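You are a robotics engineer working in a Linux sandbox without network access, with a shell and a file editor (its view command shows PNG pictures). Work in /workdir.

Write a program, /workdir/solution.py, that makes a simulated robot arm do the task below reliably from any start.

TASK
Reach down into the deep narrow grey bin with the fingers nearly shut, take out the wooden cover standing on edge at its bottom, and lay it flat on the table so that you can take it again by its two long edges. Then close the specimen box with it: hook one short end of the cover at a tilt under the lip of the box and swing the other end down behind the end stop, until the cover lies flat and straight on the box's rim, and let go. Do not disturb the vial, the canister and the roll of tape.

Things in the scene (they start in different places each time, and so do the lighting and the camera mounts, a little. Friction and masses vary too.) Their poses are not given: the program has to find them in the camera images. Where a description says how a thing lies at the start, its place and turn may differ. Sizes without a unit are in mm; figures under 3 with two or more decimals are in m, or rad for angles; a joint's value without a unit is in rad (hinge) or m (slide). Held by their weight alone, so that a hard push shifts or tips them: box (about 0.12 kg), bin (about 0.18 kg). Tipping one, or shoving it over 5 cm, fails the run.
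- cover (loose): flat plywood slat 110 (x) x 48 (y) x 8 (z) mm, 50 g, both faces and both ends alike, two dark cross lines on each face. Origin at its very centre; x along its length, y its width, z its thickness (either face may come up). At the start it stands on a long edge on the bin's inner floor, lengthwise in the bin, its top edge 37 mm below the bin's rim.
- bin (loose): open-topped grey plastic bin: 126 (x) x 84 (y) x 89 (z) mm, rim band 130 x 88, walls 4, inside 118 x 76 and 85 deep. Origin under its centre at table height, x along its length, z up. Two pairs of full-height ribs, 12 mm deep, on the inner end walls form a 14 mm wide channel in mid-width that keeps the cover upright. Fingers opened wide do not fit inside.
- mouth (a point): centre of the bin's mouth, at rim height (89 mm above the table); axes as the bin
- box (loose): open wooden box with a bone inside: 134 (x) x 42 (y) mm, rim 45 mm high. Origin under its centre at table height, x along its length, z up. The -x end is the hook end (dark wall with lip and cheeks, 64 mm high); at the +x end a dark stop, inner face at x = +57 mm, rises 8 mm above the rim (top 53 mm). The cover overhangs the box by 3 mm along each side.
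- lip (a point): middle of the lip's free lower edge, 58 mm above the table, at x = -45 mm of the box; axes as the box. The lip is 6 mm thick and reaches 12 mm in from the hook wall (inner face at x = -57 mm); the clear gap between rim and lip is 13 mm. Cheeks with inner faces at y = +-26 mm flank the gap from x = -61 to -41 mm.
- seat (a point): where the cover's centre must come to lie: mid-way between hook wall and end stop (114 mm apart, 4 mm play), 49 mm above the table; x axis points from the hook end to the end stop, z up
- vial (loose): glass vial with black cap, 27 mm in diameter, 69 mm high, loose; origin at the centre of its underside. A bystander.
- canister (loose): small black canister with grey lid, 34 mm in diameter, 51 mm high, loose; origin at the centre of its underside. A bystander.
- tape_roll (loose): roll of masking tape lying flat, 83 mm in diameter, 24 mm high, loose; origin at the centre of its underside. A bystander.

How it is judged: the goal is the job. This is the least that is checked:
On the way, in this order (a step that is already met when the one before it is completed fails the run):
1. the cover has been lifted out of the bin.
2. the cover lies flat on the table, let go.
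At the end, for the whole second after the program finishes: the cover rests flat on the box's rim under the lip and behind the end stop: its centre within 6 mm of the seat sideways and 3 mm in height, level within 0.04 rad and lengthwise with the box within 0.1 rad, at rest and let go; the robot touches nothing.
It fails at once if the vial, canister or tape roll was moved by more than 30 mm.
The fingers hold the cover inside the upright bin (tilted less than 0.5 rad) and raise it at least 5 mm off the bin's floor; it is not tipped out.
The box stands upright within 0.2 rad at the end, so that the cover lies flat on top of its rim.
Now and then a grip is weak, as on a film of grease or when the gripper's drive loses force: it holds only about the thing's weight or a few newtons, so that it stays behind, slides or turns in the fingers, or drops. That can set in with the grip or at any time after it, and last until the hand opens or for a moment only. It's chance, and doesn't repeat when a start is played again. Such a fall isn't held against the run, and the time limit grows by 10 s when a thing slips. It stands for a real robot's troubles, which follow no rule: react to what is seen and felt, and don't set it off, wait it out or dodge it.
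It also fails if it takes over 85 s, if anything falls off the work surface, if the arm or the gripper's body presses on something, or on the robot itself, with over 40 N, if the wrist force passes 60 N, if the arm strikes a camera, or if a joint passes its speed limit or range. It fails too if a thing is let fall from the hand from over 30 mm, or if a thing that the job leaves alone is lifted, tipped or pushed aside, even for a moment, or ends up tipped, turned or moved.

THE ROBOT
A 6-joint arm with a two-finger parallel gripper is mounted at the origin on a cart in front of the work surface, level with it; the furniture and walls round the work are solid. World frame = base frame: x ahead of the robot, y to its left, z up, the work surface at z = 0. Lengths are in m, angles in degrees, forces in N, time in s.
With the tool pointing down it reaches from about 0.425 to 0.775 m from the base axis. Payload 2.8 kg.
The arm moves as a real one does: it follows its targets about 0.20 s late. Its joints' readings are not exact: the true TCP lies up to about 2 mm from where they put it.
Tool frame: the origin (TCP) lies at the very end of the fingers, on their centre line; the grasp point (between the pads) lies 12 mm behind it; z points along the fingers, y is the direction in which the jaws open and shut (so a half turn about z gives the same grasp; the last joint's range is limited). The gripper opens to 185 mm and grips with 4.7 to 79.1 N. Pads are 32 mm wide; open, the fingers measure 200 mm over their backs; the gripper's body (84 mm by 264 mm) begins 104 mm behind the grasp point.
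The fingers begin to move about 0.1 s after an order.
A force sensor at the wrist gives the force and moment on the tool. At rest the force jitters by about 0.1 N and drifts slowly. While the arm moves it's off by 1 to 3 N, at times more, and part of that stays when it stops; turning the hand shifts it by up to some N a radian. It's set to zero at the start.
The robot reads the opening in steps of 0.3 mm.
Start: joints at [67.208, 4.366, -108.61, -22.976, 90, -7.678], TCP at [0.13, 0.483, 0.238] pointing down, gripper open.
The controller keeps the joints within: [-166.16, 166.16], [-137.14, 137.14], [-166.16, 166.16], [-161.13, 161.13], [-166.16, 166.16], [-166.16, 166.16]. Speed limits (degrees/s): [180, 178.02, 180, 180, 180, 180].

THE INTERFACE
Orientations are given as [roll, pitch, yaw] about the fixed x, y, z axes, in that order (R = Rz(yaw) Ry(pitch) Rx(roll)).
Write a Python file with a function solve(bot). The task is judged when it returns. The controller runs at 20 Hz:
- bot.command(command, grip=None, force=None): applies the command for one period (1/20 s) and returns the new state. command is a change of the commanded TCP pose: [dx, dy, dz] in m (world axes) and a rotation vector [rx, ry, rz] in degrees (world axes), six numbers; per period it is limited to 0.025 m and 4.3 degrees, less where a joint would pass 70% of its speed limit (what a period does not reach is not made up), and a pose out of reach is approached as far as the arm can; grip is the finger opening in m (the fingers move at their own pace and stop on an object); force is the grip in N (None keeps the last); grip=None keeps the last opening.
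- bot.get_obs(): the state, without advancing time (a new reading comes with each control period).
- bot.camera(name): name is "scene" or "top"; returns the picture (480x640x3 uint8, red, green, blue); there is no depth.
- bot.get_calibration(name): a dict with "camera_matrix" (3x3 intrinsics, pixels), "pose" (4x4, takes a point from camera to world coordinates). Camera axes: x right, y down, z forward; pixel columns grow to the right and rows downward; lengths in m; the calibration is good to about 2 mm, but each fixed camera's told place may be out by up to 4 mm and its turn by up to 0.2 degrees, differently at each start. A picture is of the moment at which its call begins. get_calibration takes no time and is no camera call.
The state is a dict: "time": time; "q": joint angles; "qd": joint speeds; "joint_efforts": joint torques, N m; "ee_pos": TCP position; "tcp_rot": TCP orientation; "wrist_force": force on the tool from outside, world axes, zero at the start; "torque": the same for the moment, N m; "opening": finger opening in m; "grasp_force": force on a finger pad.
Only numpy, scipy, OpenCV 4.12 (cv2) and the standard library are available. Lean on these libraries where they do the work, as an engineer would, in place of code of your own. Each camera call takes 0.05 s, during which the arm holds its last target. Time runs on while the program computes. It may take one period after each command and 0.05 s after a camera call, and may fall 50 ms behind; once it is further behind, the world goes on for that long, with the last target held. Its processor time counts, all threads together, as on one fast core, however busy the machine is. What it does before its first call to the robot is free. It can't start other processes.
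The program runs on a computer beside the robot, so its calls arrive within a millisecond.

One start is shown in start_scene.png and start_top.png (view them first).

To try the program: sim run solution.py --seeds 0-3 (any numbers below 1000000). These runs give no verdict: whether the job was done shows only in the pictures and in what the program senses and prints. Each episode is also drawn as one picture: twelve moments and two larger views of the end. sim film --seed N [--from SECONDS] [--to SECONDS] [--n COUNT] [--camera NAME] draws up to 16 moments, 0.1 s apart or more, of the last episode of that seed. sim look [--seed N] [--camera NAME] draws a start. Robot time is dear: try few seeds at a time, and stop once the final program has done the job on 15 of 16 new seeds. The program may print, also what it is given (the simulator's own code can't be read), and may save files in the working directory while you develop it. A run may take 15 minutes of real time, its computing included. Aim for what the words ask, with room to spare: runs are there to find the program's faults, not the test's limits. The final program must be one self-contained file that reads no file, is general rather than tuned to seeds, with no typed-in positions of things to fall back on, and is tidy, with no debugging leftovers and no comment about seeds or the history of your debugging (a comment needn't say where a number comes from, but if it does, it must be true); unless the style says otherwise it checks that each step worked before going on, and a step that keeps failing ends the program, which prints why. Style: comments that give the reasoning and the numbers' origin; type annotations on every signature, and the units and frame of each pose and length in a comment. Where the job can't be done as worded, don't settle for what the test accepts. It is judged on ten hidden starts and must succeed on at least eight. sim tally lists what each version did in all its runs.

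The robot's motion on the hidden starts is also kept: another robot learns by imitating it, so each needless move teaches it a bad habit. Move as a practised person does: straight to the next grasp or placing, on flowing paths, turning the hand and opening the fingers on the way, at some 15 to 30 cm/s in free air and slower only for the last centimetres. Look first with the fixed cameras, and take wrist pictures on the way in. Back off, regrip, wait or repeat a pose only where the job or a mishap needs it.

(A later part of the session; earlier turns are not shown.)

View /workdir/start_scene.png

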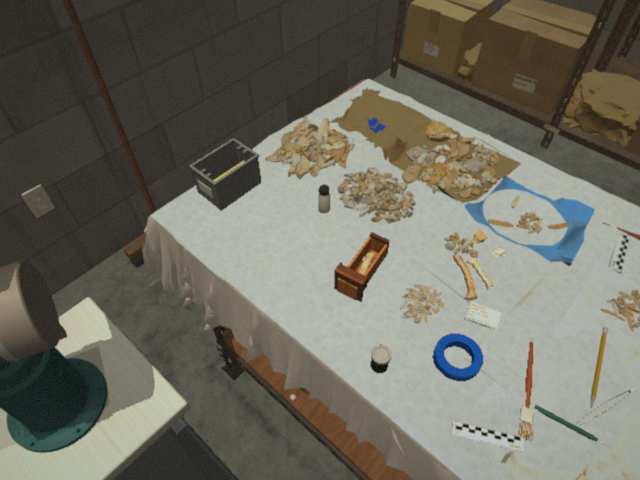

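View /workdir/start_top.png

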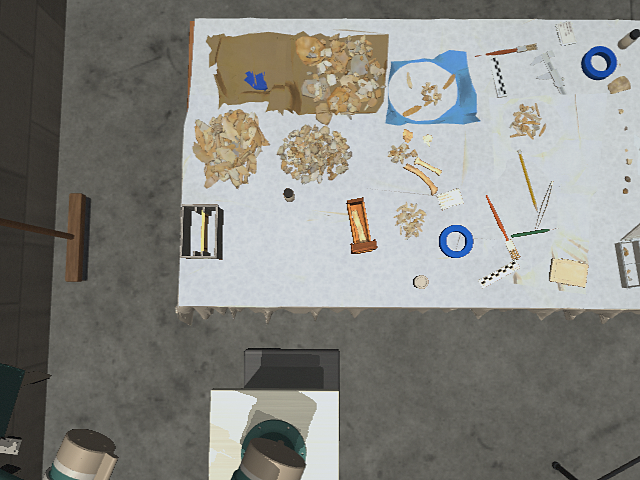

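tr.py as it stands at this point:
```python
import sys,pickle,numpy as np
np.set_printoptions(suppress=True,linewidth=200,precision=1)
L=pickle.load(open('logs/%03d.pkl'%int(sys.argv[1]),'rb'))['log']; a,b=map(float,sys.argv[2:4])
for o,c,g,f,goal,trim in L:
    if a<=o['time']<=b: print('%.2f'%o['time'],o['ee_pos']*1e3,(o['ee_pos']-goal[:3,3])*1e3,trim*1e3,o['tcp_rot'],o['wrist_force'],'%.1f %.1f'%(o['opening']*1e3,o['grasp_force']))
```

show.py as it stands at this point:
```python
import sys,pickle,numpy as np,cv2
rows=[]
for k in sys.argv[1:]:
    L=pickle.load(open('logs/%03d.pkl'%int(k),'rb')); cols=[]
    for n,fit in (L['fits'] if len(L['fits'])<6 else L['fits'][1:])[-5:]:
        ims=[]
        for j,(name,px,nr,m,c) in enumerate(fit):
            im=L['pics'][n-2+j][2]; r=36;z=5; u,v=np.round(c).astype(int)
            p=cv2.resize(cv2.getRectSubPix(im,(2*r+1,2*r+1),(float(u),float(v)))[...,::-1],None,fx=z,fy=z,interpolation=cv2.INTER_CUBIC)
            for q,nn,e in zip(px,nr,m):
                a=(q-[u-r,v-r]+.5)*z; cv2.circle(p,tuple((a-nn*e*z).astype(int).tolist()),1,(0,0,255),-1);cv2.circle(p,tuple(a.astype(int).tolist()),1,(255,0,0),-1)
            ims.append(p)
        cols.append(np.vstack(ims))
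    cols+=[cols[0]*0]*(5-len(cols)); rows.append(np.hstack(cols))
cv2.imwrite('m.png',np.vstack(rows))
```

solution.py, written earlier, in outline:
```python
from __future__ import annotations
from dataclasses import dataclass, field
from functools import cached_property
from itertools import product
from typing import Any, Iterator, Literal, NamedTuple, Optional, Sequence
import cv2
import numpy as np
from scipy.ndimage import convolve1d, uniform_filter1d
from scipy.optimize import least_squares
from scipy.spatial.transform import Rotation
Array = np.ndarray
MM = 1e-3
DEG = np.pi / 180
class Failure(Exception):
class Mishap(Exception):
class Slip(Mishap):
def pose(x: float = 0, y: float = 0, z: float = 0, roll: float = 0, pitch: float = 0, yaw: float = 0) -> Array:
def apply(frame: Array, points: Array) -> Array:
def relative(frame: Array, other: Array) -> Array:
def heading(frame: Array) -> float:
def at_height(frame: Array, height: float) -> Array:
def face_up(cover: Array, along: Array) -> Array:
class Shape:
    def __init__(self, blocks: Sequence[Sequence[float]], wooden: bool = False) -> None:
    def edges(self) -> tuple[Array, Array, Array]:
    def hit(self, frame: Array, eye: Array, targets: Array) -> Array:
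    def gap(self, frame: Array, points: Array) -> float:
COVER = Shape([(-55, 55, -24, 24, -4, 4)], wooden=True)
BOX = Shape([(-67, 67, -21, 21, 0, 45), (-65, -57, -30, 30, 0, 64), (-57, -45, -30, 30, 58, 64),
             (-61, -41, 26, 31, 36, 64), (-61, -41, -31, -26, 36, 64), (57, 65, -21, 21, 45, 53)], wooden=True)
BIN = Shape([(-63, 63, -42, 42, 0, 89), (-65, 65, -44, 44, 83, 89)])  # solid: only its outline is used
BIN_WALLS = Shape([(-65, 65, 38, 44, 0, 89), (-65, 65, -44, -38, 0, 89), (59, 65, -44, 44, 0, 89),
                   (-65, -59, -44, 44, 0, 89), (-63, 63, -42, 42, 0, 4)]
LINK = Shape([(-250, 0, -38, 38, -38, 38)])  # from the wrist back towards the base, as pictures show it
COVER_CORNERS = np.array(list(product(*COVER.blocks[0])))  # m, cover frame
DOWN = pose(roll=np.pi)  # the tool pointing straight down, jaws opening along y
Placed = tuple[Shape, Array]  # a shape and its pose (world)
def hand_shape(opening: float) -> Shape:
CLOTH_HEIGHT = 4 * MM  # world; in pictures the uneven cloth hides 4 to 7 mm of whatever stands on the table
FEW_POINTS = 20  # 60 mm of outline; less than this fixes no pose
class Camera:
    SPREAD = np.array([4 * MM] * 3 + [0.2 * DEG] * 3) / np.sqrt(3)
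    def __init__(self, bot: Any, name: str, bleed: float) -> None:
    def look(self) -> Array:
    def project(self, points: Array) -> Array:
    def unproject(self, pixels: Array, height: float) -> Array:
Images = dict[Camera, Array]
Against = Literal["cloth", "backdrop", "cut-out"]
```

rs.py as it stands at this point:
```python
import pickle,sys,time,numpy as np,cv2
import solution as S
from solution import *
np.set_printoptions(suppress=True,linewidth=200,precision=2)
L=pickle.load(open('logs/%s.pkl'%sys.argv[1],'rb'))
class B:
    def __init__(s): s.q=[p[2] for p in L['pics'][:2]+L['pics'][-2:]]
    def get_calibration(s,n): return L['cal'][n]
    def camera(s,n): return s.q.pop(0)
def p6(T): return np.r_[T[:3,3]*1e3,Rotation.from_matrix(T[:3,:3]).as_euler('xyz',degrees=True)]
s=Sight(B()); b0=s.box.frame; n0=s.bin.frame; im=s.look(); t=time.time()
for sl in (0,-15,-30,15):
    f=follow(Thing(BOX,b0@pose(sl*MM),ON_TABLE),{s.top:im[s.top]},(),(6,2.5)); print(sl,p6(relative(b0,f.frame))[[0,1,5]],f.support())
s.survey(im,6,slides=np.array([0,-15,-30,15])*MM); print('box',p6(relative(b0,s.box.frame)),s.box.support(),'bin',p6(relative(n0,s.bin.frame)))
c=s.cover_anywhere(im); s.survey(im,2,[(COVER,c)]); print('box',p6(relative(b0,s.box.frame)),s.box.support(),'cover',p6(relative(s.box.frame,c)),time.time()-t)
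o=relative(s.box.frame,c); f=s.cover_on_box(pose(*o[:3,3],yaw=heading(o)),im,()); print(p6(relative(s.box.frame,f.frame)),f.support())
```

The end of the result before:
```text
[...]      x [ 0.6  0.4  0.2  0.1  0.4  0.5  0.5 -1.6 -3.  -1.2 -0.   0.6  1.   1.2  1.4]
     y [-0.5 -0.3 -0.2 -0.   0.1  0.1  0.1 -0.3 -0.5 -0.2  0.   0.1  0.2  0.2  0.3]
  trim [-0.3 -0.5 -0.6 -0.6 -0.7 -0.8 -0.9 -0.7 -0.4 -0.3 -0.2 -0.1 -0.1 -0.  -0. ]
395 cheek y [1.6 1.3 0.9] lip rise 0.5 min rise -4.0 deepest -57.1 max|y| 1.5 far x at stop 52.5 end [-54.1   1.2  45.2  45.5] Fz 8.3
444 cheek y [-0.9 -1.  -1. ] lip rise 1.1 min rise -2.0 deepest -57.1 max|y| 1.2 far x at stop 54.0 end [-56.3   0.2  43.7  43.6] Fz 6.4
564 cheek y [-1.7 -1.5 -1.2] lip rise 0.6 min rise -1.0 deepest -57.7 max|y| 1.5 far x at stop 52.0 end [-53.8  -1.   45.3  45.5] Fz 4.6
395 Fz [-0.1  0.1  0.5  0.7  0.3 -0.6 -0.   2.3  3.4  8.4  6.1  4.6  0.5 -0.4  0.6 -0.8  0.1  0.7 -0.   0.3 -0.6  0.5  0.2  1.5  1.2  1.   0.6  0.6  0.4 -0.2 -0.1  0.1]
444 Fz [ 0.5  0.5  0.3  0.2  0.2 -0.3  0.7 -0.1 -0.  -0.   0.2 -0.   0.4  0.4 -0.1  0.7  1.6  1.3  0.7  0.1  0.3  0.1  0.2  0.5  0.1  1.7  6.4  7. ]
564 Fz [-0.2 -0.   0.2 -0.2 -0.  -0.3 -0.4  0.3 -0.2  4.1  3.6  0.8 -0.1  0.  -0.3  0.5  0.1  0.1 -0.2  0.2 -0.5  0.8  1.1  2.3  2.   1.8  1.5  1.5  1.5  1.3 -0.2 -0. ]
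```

```bash
cd /workdir && python3 tr.py 444 13.6 15.6; python3 show.py 444 564 395
```

View /workdir/pics/film_57_103.png

```text
13.62 [ 526.1 -235.9   58.9] [4.3 0.8 1.6] [-0.7 -0.9 -0.1] [-180.   -10.1   16.5] [-1.1 -1.1 -0.4] 47.7 35.0
13.68 [ 524.4 -236.2   58.5] [3.7 0.9 1.7] [-0.7 -0.8 -0.2] [-179.9  -10.1   16.5] [-1.4 -1.9 -0.3] 47.7 35.0
13.72 [ 523.2 -236.2   58.2] [3.2 1.1 1.9] [-0.7 -0.8 -0.4] [-179.9  -10.    16.5] [-1.5 -1.5 -0.8] 47.7 35.0
13.78 [ 522.4 -236.8   58.3] [2.8 0.6 2.5] [-0.8 -0.8 -0.5] [180.   -9.9  16.5] [-1.3 -1.2 -1.3] 47.7 35.0
13.82 [ 521.2 -237.6   57.9] [ 1.8 -0.2  2.7] [-0.9 -0.8 -0.7] [179.9  -9.6  16.5] [-0.6 -1.3 -0. ] 47.7 35.0
13.88 [ 518.6 -237.9   56.1] [-0.7 -0.4  1.5] [-0.9 -0.7 -1. ] [-179.9   -9.    16.4] [-1.6 -1.5 -1.2] 47.7 35.0
13.93 [ 516.8 -238.    54.4] [-2.5 -0.5  0.4] [-0.6 -0.6 -1. ] [-179.8   -8.4   16.4] [-1.6 -1.4  0.8] 47.7 35.0
13.97 [ 516.7 -238.3   53.9] [-2.5 -0.8  0.5] [-0.4 -0.5 -0.9] [-179.9   -8.    16.3] [-1.6 -0.4  1.7] 47.7 35.0
14.03 [ 516.9 -238.6   53.5] [-2.2 -1.1  0.7] [-0.2 -0.3 -0.8] [-179.9   -7.4   16.3] [-1.9 -1.3  0.5] 47.7 35.0
14.07 [ 517.3 -238.7   53.1] [-1.7 -1.1  0.9] [ 0.  -0.1 -0.7] [-179.9   -6.9   16.4] [-1.6 -1.4  0.2] 47.7 35.0
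14.12 [ 517.7 -238.4   52.7] [-1.2 -0.8  1.1] [ 0.3  0.1 -0.6] [-179.9   -6.4   16.4] [-1.4 -1.6  0. ] 47.7 35.0
14.18 [ 518.1 -238.1   52.2] [-0.7 -0.5  1.2] [ 0.5  0.2 -0.6] [-180.    -5.8   16.4] [-1.1 -1.4 -0.6] 47.7 35.0
14.22 [ 518.4 -237.7   51.8] [-0.3 -0.1  1.3] [ 0.6  0.3 -0.5] [-180.    -5.2   16.4] [-1.3 -1.  -0.7] 47.7 35.0
14.28 [ 518.8 -237.4   51.4] [0.1 0.3 1.6] [ 0.7  0.3 -0.5] [-180.    -4.7   16.5] [-1.2 -1.2 -0.7] 47.7 35.0
14.32 [ 519.1 -237.2   51.1] [0.6 0.5 1.8] [ 0.8  0.3 -0.6] [-180.    -4.1   16.5] [-1.1 -0.9 -0.4] 47.7 35.0
14.38 [ 519.3 -237.1   50.8] [0.9 0.6 2.2] [ 0.7  0.2 -0.6] [180.   -3.6  16.5] [-1.3 -1.4 -0.4] 47.7 35.0
14.43 [ 519.6 -237.1   50.6] [1.2 0.7 2.5] [ 0.6  0.1 -0.7] [179.9  -3.   16.5] [-1.2 -1.4 -0.6] 47.7 35.0
14.47 [ 519.8 -237.2   50.4] [1.5 0.6 2.9] [ 0.5  0.  -0.9] [179.9  -2.5  16.5] [-1.  -1.3 -0.7] 47.7 35.0
14.53 [ 519.9 -237.3   50.3] [1.7 0.5 3.2] [ 0.3 -0.  -1.1] [179.9  -2.   16.5] [-0.9 -1.4 -0.5] 47.7 35.0
14.57 [ 520.1 -237.5   50.3] [1.9 0.3 3.4] [ 0.  -0.1 -1.4] [179.8  -1.6  16.5] [-0.6 -1.5 -0.3] 47.7 35.0
14.62 [ 520.1 -237.6   50. ] [1.9 0.2 3.2] [-0.2 -0.1 -1.6] [179.8  -1.2  16.5] [-0.7 -1.6 -0.3] 47.7 35.0
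14.68 [ 519.8 -237.7   49.2] [1.6 0.2 2.5] [-0.4 -0.2 -1.8] [179.8  -0.9  16.5] [-0.6 -1.3 -0.5] 47.7 35.0
14.72 [ 519.4 -237.6   48.3] [1.2 0.2 1.6] [-0.6 -0.2 -2. ] [179.8  -0.7  16.5] [-0.9 -1.1 -0.6] 47.7 35.0
14.78 [ 518.9 -237.5   47.5] [0.8 0.3 0.8] [-0.8 -0.2 -2.2] [179.9  -0.5  16.5] [-1.1 -1.1 -0.6] 47.7 35.0
14.82 [ 518.5 -237.5   46.8] [0.3 0.3 0.1] [-0.9 -0.3 -2.3] [179.9  -0.4  16.5] [-0.8 -1.2  0.9] 47.7 35.0
14.88 [ 518.5 -237.6   46.6] [ 0.3  0.2 -0.1] [-1.  -0.3 -2.3] [179.9  -0.3  16.5] [-2.1  0.1  6.2] 47.7 35.0
14.93 [ 518.5 -237.7   46.6] [ 0.3  0.1 -0.1] [0. 0. 0.] [179.9  -0.3  16.5] [-1.  -0.   5.6] 47.7 35.0
14.97 [ 518.5 -237.7   46.6] [ 0.2 -0.5 -2. ] [-0.  0.  0.] [179.9  -0.3  16.5] [-1.1 -0.8  5. ] 47.7 35.0
15.03 [ 518.5 -237.7   46.7] [ 0.3 -0.5 -1.9] [-0.   0.   0.1] [179.9  -0.3  16.5] [ 0.7 -2.2  6.3] 47.7 35.0
15.07 [ 518.4 -237.7   46.7] [ 0.1 -0.4 -1.9] [-0.1  0.1  0.2] [179.9  -0.3  16.5] [ 0.2 -2.1  5. ] 47.7 35.0
15.12 [ 518.1 -237.5   46.7] [-0.1 -0.2 -1.9] [-0.1  0.1  0.4] [179.9  -0.3  16.5] [-0.5 -1.7  2.1] 47.7 35.0
15.18 [ 517.9 -237.2   46.8] [-0.3 -0.  -1.8] [-0.1  0.1  0.7] [180.   -0.2  16.5] [-1.  -1.3  0. ] 47.7 35.0
15.22 [ 517.9 -237.2   47.2] [-0.3  0.1 -1.4] [-0.   0.1  0.9] [180.   -0.2  16.5] [-1.2 -1.3 -0.1] 51.8 0.0
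15.28 [ 518.  -237.2   47.9] [-0.2  0.1 -0.7] [0.  0.1 1. ] [179.9  -0.3  16.5] [-1.3 -1.3 -0.1] 59.3 0.0
15.32 [ 518.2 -237.3   48.6] [-0. -0.  0.] [0.1 0.1 1.1] [179.9  -0.3  16.5] [-1.1 -1.3 -0.2] 64.9 0.0
15.38 [ 518.3 -237.2   49.2] [0.1 0.  0.6] [0.1 0.1 1.1] [179.9  -0.3  16.5] [-1.1 -1.3 -0.1] 67.1 0.0
15.43 [ 518.4 -237.3   49.7] [ 0.1 -0.   0.6] [0.1 0.1 1. ] [179.9  -0.3  16.5] [-1.2 -1.4  0. ] 67.7 0.0
15.47 [ 518.3 -237.2   50.1] [ 0.1  0.1 -0.6] [0.  0.1 0.8] [179.9  -0.3  16.5] [-1.  -1.3  0.1] 68.0 0.0
15.53 [ 518.  -237.    50.7] [-0.2  0.3 -3.2] [0.  0.1 0.7] [179.9  -0.3  16.5] [-1.2 -1.4 -0.2] 68.0 0.0
15.57 [ 517.4 -236.6   51.7] [-0.8  0.7 -7. ] [0.1 0.  0.7] [180.   -0.3  16.5] [-1.5 -1.2 -0.4] 68.0 0.0
```

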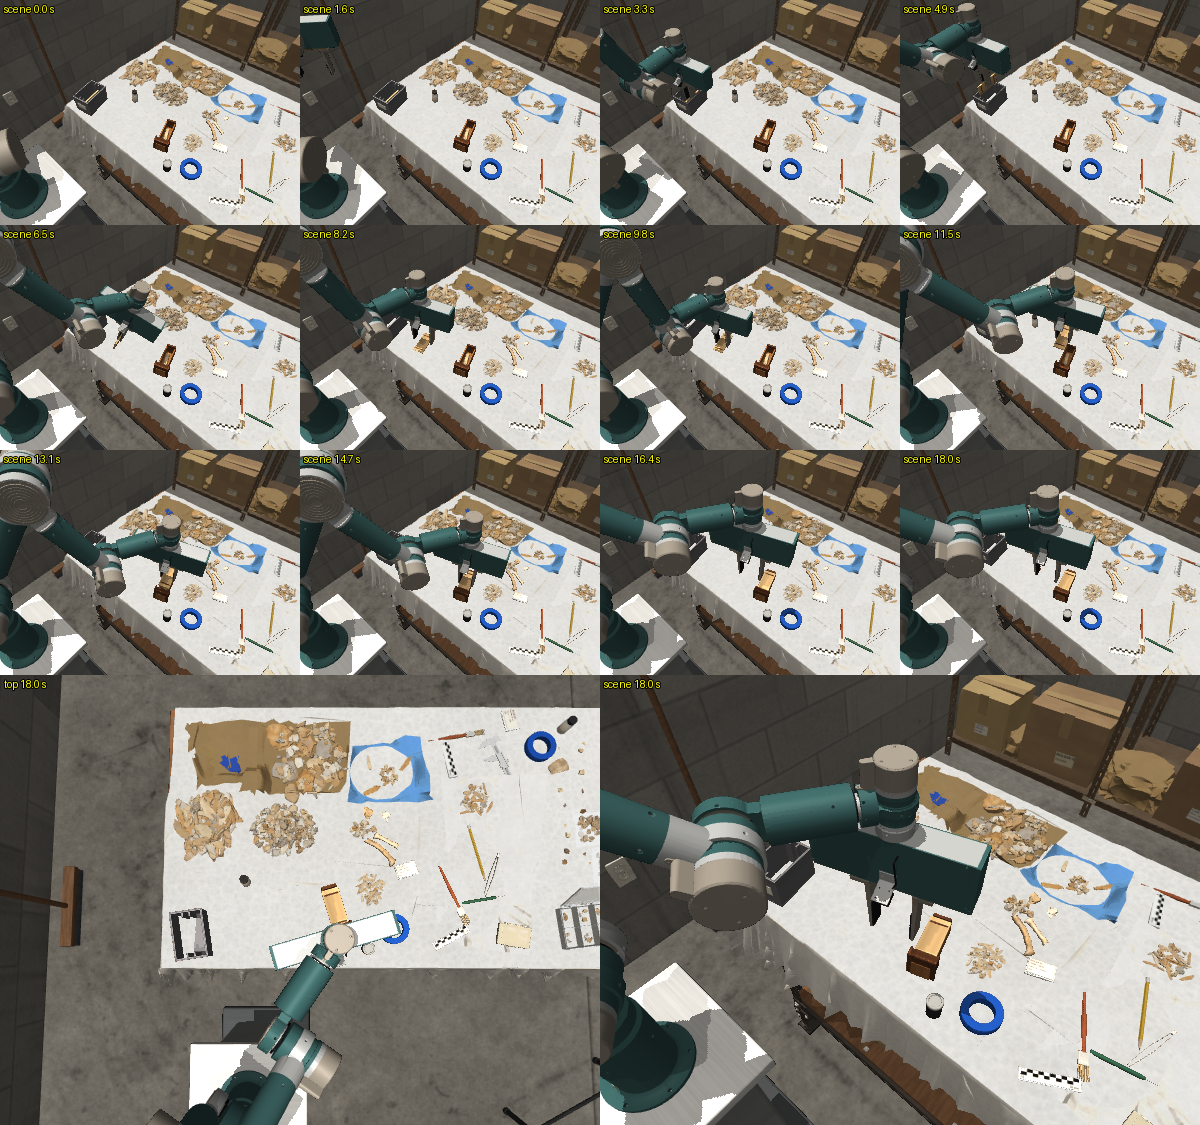

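```bash
cd /workdir && echo '{}' > cfg.json && sim run solution.py --seeds 104-109
```

```text
seed 104: ran (18.43 s, 0.48 s of it while the program computed)
  peaks (forces smoothed over 0.04 s; joint_speed as a share of its limit): {'wrist_N': 7.95, 'joint_speed': 0.45}
  printed:
    The cover is seated on the box.
seed 105: ran (18.92 s, 0.47 s of it while the program computed)
  peaks (forces smoothed over 0.04 s; joint_speed as a share of its limit): {'wrist_N': 8.33, 'joint_speed': 0.29}
  printed:
    The cover is seated on the box.
seed 106: ran (17.92 s, 0.47 s of it while the program computed)
  peaks (forces smoothed over 0.04 s; joint_speed as a share of its limit): {'wrist_N': 16.19, 'joint_speed': 0.33}
  printed:
    The cover is seated on the box.
seed 107: ran (18.58 s, 0.48 s of it while the program computed)
  peaks (forces smoothed over 0.04 s; joint_speed as a share of its limit): {'wrist_N': 7.82, 'joint_speed': 0.4}
  printed:
    The cover is seated on the box.
seed 108: ran (18.71 s, 0.46 s of it while the program computed)
  peaks (forces smoothed over 0.04 s; joint_speed as a share of its limit): {'wrist_N': 7.28, 'joint_speed': 0.48}
  printed:
    The cover is seated on the box.
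seed 109: ran (17.92 s, 0.47 s of it while the program computed)
  peaks (forces smoothed over 0.04 s; joint_speed as a share of its limit): {'wrist_N': 8.16, 'joint_speed': 0.26}
  printed:
    The cover is seated on the box.
seed 104 drawn, picture: /workdir/pics/film_63_104.png
seed 105 drawn, picture: /workdir/pics/film_63_105.png
seed 106 drawn, picture: /workdir/pics/film_63_106.png
seed 107 drawn, picture: /workdir/pics/film_63_107.png
seed 108 drawn, picture: /workdir/pics/film_63_108.png
seed 109 drawn, picture: /workdir/pics/film_63_109.png
6 run
```

```bash
cd /workdir && cat > ends.py <<'E'
import sys,glob,cv2,numpy as np,os
tiles=[]
for s in sys.argv[1:]:
    f=max(glob.glob('pics/film_*_%s.png'%s),key=os.path.getmtime); im=cv2.imread(f)[675:,600:]
    a=cv2.resize(im[130:350,170:420],None,fx=2,fy=2,interpolation=cv2.INTER_CUBIC); cv2.putText(a,s,(5,25),0,.9,(0,255,255),2); tiles.append(a)
while len(tiles)%3: tiles.append(tiles[0]*0)
cv2.imwrite('m.png',np.vstack([np.hstack(tiles[i:i+3]) for i in range(0,len(tiles),3)]))
E
python3 ends.py 104 105 106 107 108 109; sim tally | tail -1
```

View /workdir/m.png

```text
version 10, solution.py as it stands: 6 runs, on seeds 104-109; peak wrist force 16 N, highest fall 4 mm, largest shift of a thing to be left alone 1 mm
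```

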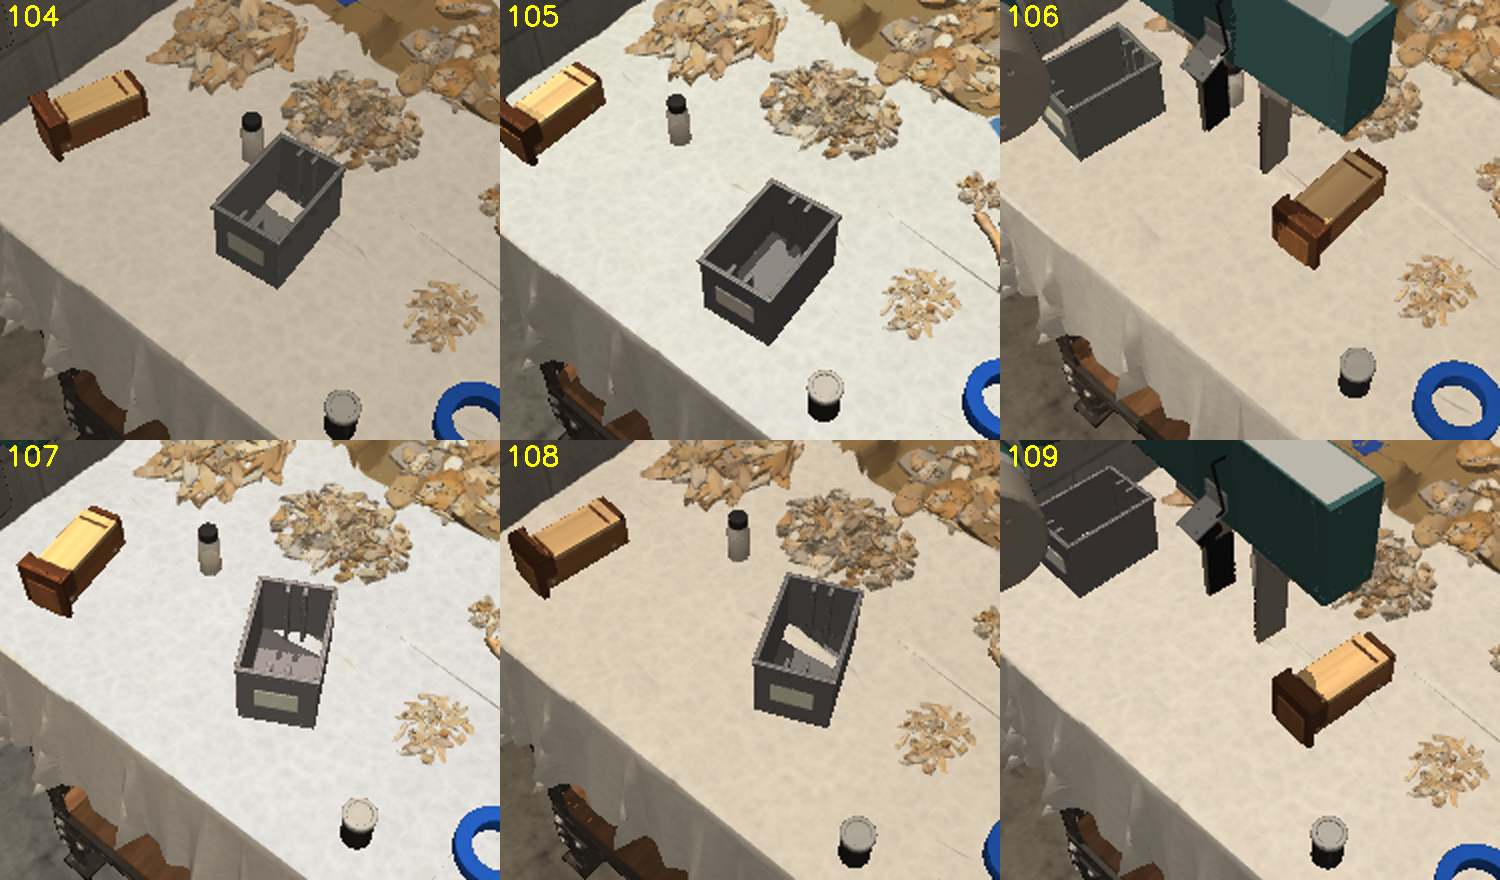

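```bash
cd /workdir && sim run dev.py --seeds 106 | tee o.txt; k=$(grep -o 'log [0-9]*' o.txt | cut -d' ' -f2); python3 - $k <<'E'
import pickle,sys,numpy as np,subprocess
L=pickle.load(open('logs/%03d.pkl'%int(sys.argv[1]),'rb'))['log']
F=[np.linalg.norm(l[0]['wrist_force']) for l in L]; t=L[int(np.argmax(F))][0]['time']
print(subprocess.run(['python3','tr.py',sys.argv[1],str(t-.6),str(t+.6)],capture_output=True,text=True).stdout)
E
```

```text
seed 106: ran (17.81 s, 0.46 s of it while the program computed)
  peaks (forces smoothed over 0.04 s; joint_speed as a share of its limit): {'wrist_N': 8.83, 'joint_speed': 0.33}
  printed:
    0.00-4.11 take faces [-0.16  0.   -5.36 90.   -0.24  0.  ]
       8.51 fit [-2.85 -0.17  0.    0.    0.    0.21] sup 0.99 [(21, 22), (77, 77)]
    4.11-8.51 lay_flat
    8.51-9.76 take edges [  1.11   0.    -1.68 180.    -0.03   0.  ]
       9.86 fit [ 1.11 -0.57 -0.62  0.01  0.62 -0.03] sup 0.96 [(17, 18), (53, 54)]
       calib: held [ 0.72  0.02  0.05  0.02  0.03 -0.05] sup 0.96 box moved [-0.25  0.49 -0.02] res [-0.12, -0.19] 
       12.21 fit [ 1.16 -0.26  0.96  0.01 -1.21 -0.01] sup 0.95 [(1, 1), (19, 20)]
       calib: held [ 0.79  0.    0.03  0.   -0.02  0.03] sup 0.95 box moved [-0.4 -0.  -0. ] res [-0.26, 0.06] 
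       16.41 fit [-1.19  1.06  1.07 -0.92 -1.1  -0.34] sup 0.93 [(48, 50), (76, 76)]
    9.76-16.41 close_box
    The cover is seated on the box.
    log 96 weak [10.01] [14.91] 97
seed 106 drawn, picture: /workdir/pics/film_64_106.png
1 run
3.66 [516.1 109.   32.3] [0.8 0.6 9.9] [-0.1 -0.1 -0.2] [-179.9   -0.2   -9.2] [ 2.4 -2.  -0.5] 25.9 0.0
3.71 [516.1 109.   29.5] [0.8 0.6 7.5] [-0.3 -0.2 -0.5] [-179.9   -0.2   -9.2] [ 2.5 -2.  -0.8] 25.9 0.0
3.76 [516.1 109.   27.5] [0.8 0.6 5.5] [-0.4 -0.2 -0.7] [-179.9   -0.2   -9.2] [ 2.4 -1.4 -0.1] 25.9 0.0
3.81 [516. 109.  26.] [0.7 0.5 4. ] [-0.5 -0.3 -0.9] [-179.9   -0.2   -9.2] [ 2.4 -1.7 -0.1] 25.9 0.0
3.86 [515.9 109.   24.9] [0.5 0.5 2.9] [-0.6 -0.4 -1.1] [-179.9   -0.2   -9.2] [ 2.8 -2.1 -0.3] 25.9 0.0
3.91 [515.7 109.   24.2] [0.4 0.5 2.2] [-0.7 -0.5 -1.3] [-179.9   -0.2   -9.2] [ 2.7 -1.9 -0. ] 25.9 0.0
3.96 [515.6 109.   23.5] [0.3 0.5 1.5] [-0.7 -0.6 -1.4] [-179.9   -0.2   -9.2] [ 2.4 -1.9 -0.1] 21.8 0.0
4.01 [515.4 108.9  23. ] [0.1 0.5 1. ] [-0.8 -0.6 -1.6] [-180.    -0.2   -9.2] [ 2.3 -1.8 -0. ] 14.4 0.0
4.06 [515.3 108.8  22.6] [-0.   0.4  0.6] [-0.8 -0.7 -1.6] [-180.    -0.2   -9.2] [-0.7 -2.   7.2] 7.8 15.0
4.11 [515.6 108.7  22.6] [0.2 0.3 0.6] [-0.8 -0.8 -1.7] [-179.9   -0.2   -9.2] [ 0.2 -1.4  6.1] 7.8 15.0
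4.16 [515.7 108.7  22.6] [0.3 0.2 0.6] [-0.8 -0.8 -1.7] [-179.9   -0.3   -9.2] [-0.4 -1.4  8.3] 7.8 15.0
4.21 [515.7 108.7  22.6] [0.3 0.2 0.4] [-0.9 -0.8 -1.8] [-179.9   -0.3   -9.2] [-0.6 -1.2  8.7] 7.8 15.0
4.26 [515.8 108.6  22.6] [ 0.1  0.1 -0.2] [-0.9 -0.9 -1.8] [-179.9   -0.3   -9.2] [-0.  -0.6  8. ] 7.8 15.0
4.31 [515.8 108.6  22.7] [-0.5  0.  -1.6] [-1.  -0.9 -1.9] [-179.9   -0.3   -9.2] [ 0.  -0.5  7.9] 7.8 15.0
4.36 [515.7 108.7  22.6] [-1.1 -0.1 -4.3] [-1.  -0.9 -1.8] [-179.9   -0.3   -9.2] [-0.1 -0.8  8. ] 7.8 15.0
4.41 [515.3 108.5  22.6] [-2.3 -0.4 -8.2] [-0.9 -0.9 -1.6] [-180.    -0.2   -9.2] [ 5.1 -1.3  5.2] 7.8 15.0
4.46 [513.7 108.3  22.9] [ -4.4  -0.8 -13.4] [-0.7 -0.9 -1.4] [180.    0.1  -9.2] [ 3.6 -1.7 -0.7] 7.8 15.0
4.51 [512.2 108.2  24.5] [ -6.3  -0.9 -18.3] [-0.6 -0.7 -1.1] [179.9   0.4  -9.2] [ 2.2 -1.7 -2.9] 7.8 15.0
4.56 [512.5 108.2  28.7] [ -6.2  -1.  -21.5] [-0.5 -0.6 -0.9] [179.9   0.5  -9.2] [ 2.6 -1.7 -2.1] 7.8 15.0
4.61 [513.4 108.3  34.5] [ -5.3  -0.9 -23.5] [-0.4 -0.5 -0.7] [179.9   0.5  -9.2] [ 2.5 -1.9 -1.2] 7.8 15.0
4.66 [514.3 108.3  41.3] [ -4.5  -0.8 -24.8] [-0.3 -0.4 -0.6] [179.9   0.4  -9.2] [ 2.7 -2.  -1.1] 7.8 15.0
4.71 [515.  108.4  48.6] [ -3.8  -0.8 -25.5] [-0.2 -0.3 -0.5] [179.9   0.4  -9.2] [ 2.2 -2.5 -1.2] 7.8 15.0
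4.76 [515.5 108.4  56.3] [ -3.2  -0.7 -25.8] [-0.2 -0.2 -0.4] [179.9   0.3  -9.2] [ 2.4 -2.6 -0.8] 7.8 15.0
4.81 [515.9 108.5  64.2] [ -2.8  -0.7 -25.9] [-0.2 -0.2 -0.3] [179.9   0.3  -9.2] [ 2.2 -2.4 -0.7] 7.8 15.0
```

```bash
cd /workdir && sim run solution.py --seeds 110-114 | grep -v drawn
```

```text
seed 110: ran (17.67 s, 0.47 s of it while the program computed)
  peaks (forces smoothed over 0.04 s; joint_speed as a share of its limit): {'wrist_N': 9.22, 'joint_speed': 0.28}
  printed:
    The cover is seated on the box.
seed 111: ran (18.71 s, 0.46 s of it while the program computed)
  peaks (forces smoothed over 0.04 s; joint_speed as a share of its limit): {'wrist_N': 7.93, 'joint_speed': 0.37}
  printed:
    The cover is seated on the box.
seed 112: ran (18.58 s, 0.48 s of it while the program computed)
  peaks (forces smoothed over 0.04 s; joint_speed as a share of its limit): {'wrist_N': 9.38, 'joint_speed': 0.38}
  printed:
    The cover is seated on the box.
seed 113: ran (18.77 s, 0.47 s of it while the program computed)
  peaks (forces smoothed over 0.04 s; joint_speed as a share of its limit): {'wrist_N': 12.74, 'joint_speed': 0.24}
  printed:
    The cover is seated on the box.
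seed 114: ran (18.01 s, 0.46 s of it while the program computed)
  peaks (forces smoothed over 0.04 s; joint_speed as a share of its limit): {'wrist_N': 9.32, 'joint_speed': 0.34}
  printed:
    The cover is seated on the box.
5 run
```

```bash
cd /workdir && sim run solution.py --seeds 115-119 | grep -v drawn; python3 ends.py 110 111 112 113 114 115 116 117 118 119; sim tally | tail -3
```

View /workdir/m.png

```text
seed 115: ran (17.96 s, 0.46 s of it while the program computed)
  peaks (forces smoothed over 0.04 s; joint_speed as a share of its limit): {'wrist_N': 7.63, 'joint_speed': 0.42}
  printed:
    The cover is seated on the box.
seed 116: ran (18.42 s, 0.47 s of it while the program computed)
  peaks (forces smoothed over 0.04 s; joint_speed as a share of its limit): {'wrist_N': 8.96, 'joint_speed': 0.27}
  printed:
    The cover is seated on the box.
seed 117: ran (18.86 s, 0.46 s of it while the program computed)
  peaks (forces smoothed over 0.04 s; joint_speed as a share of its limit): {'wrist_N': 7.39, 'joint_speed': 0.31}
  printed:
    The cover is seated on the box.
seed 118: ran (17.9 s, 0.45 s of it while the program computed)
  peaks (forces smoothed over 0.04 s; joint_speed as a share of its limit): {'wrist_N': 8.06, 'joint_speed': 0.25}
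  printed:
    The cover is seated on the box.
seed 119: ran (18.47 s, 0.47 s of it while the program computed)
  peaks (forces smoothed over 0.04 s; joint_speed as a share of its limit): {'wrist_N': 8.65, 'joint_speed': 0.28}
  printed:
    The cover is seated on the box.
5 run
version 8, solution.py: 4 runs, on seeds 100-103; peak wrist force 11 N, highest fall 4 mm, largest shift of a thing to be left alone 2 mm
version 9, dev.py: 4 runs, on seeds 2-3,103,106; peak wrist force 10 N, highest fall 4 mm, largest shift of a thing to be left alone 2 mm
version 10, solution.py as it stands: 16 runs, on seeds 104-119; peak wrist force 16 N, highest fall 5 mm, largest shift of a thing to be left alone 2 mm
```

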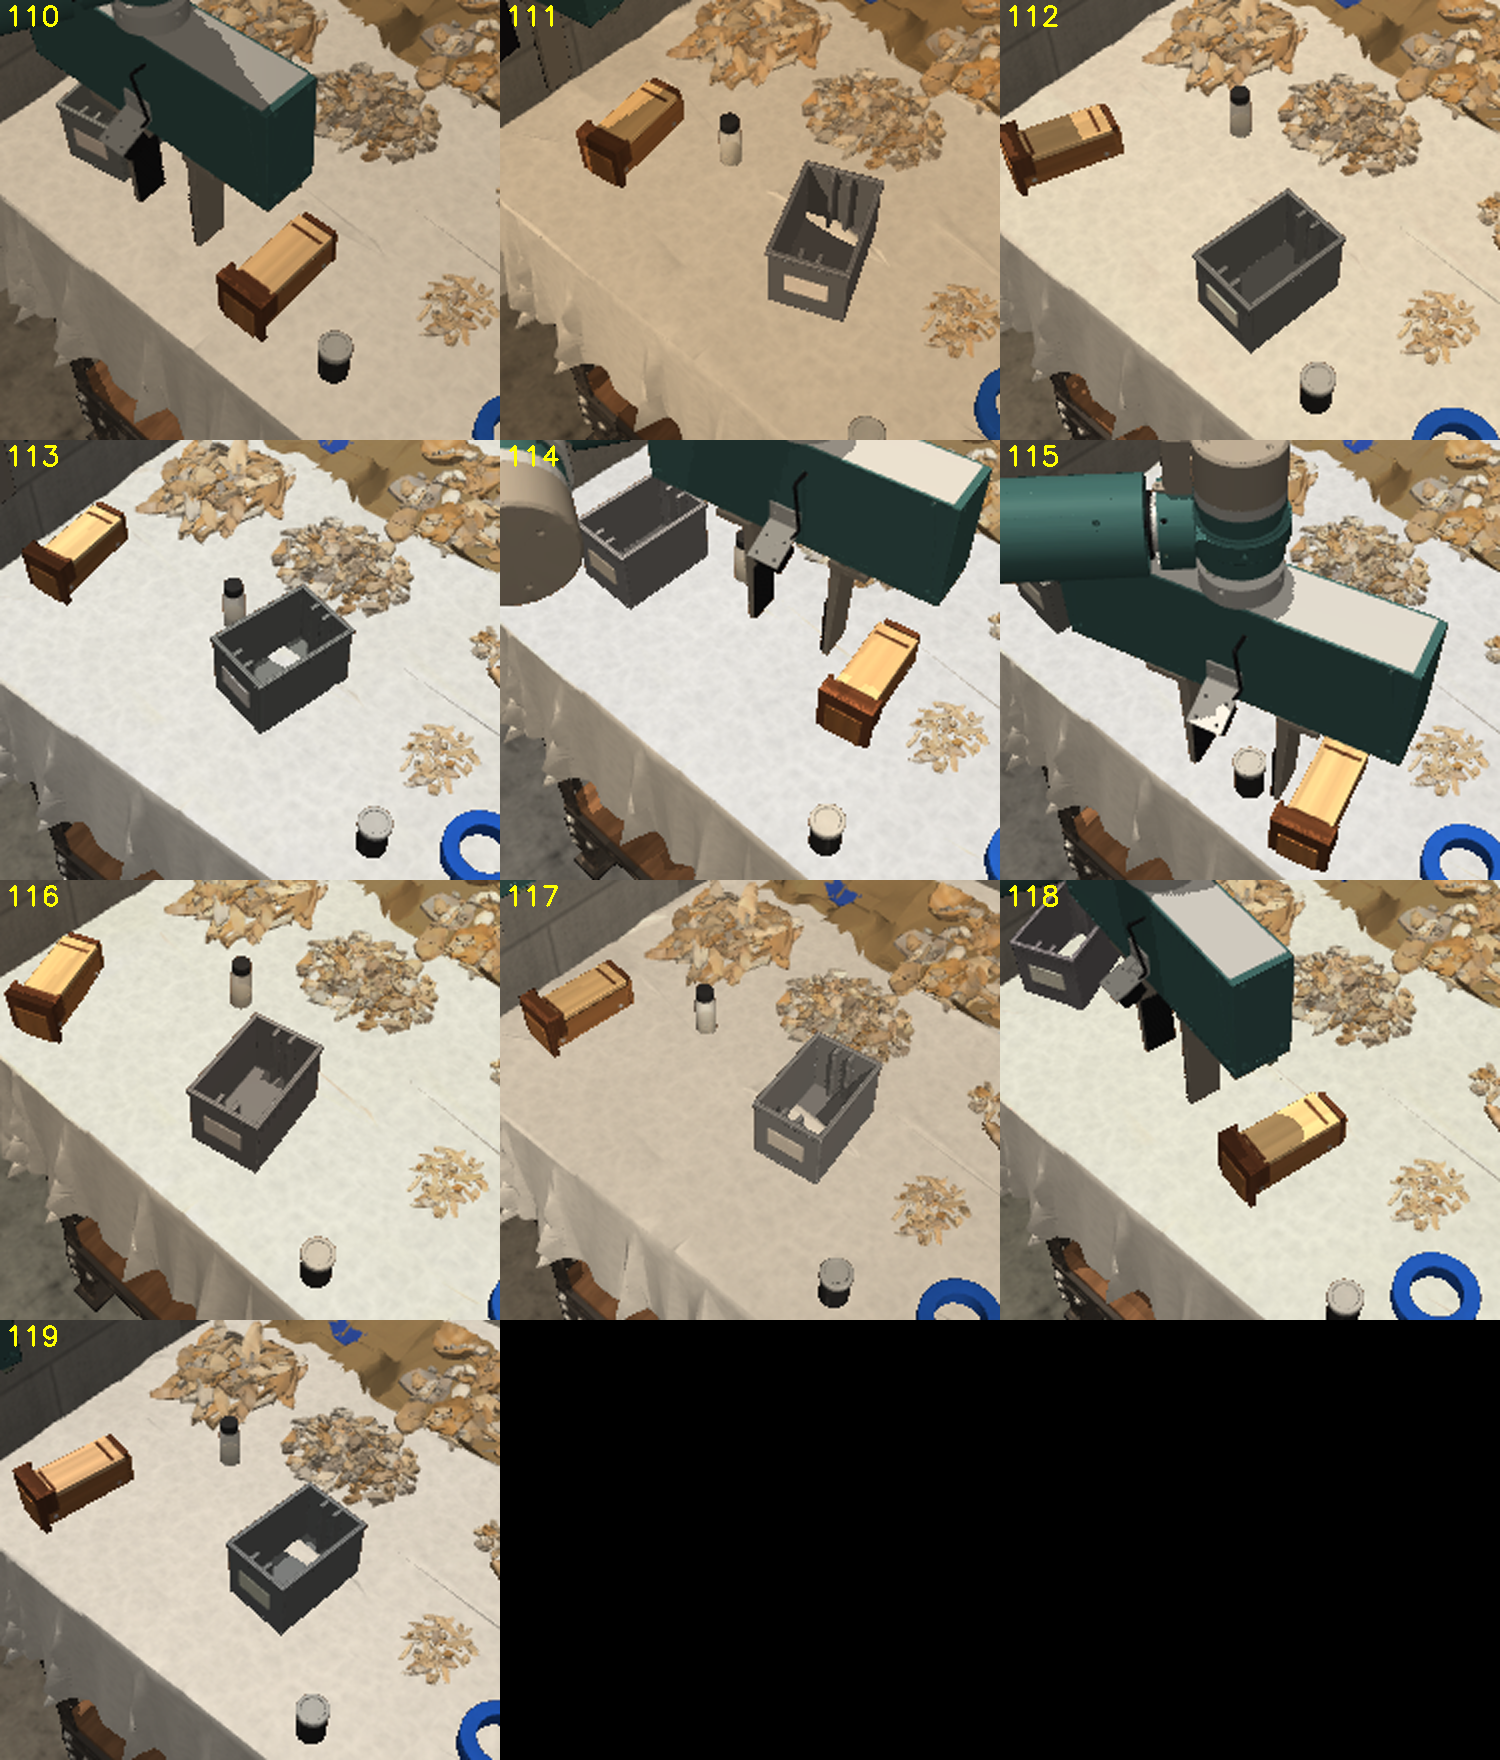

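```bash
cd /workdir && python3 - <<'E'
import ast,pickle,glob,os,cv2,numpy as np
t=ast.parse(open('solution.py').read())
print('unannotated:',[f.name for f in ast.walk(t) if isinstance(f,ast.FunctionDef) and (f.returns is None or any(a.annotation is None and a.arg!='self' for a in f.args.args))])
import solution as S
from unittest.mock import Mock
for k in ('444','437','564','729'):
    L=pickle.load(open('logs/%s.pkl'%k,'rb')); q=[p[2] for p in L['pics'][:2]+L['pics'][-2:]]
    bot=Mock(); bot.get_calibration=lambda n:L['cal'][n]; bot.camera=lambda n:q.pop(0); bot.get_obs=lambda:L['log'][-1][0]
    j=S.Job(bot); j.arm.move=lambda *a,**kw:None
    try: j.take_stock(); print(k,(S.relative(j.sight.box.frame,j.cover)[:3,3]*1e3).round(1),j.is_seated(j.cover))
    except S.Failure as e: print(k,e)
im=cv2.imread(max(glob.glob('pics/film_*_115.png'),key=os.path.getmtime))[675:,:600]
cv2.imwrite('m.png',cv2.resize(im[160:320,230:420],None,fx=4,fy=4,interpolation=cv2.INTER_CUBIC))
E
grep -n -i -E "seed|debug|open\(|print\(" solution.py; awk 'length>120' solution.py; wc -l solution.py
```

View /workdir/m.png

```text
unannotated: []
444 the box cannot be made out in the pictures
437 [ 4.1  1.8 47.8] True
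564 [ 2.1 -2.4 50.4] True
729 [ 1.5 -2.4 50.5] True
796:                print(f"{self.arm.state['time']:.1f} s: {mishap}")
1048:        print("The cover is seated on the box.")
1050:        print(f"Giving up: {failure}.")
1050 solution.py
```

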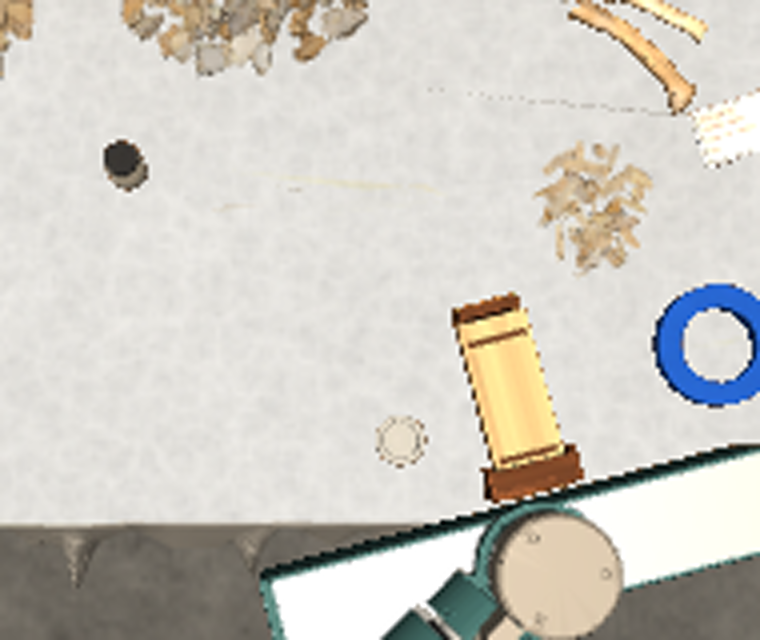

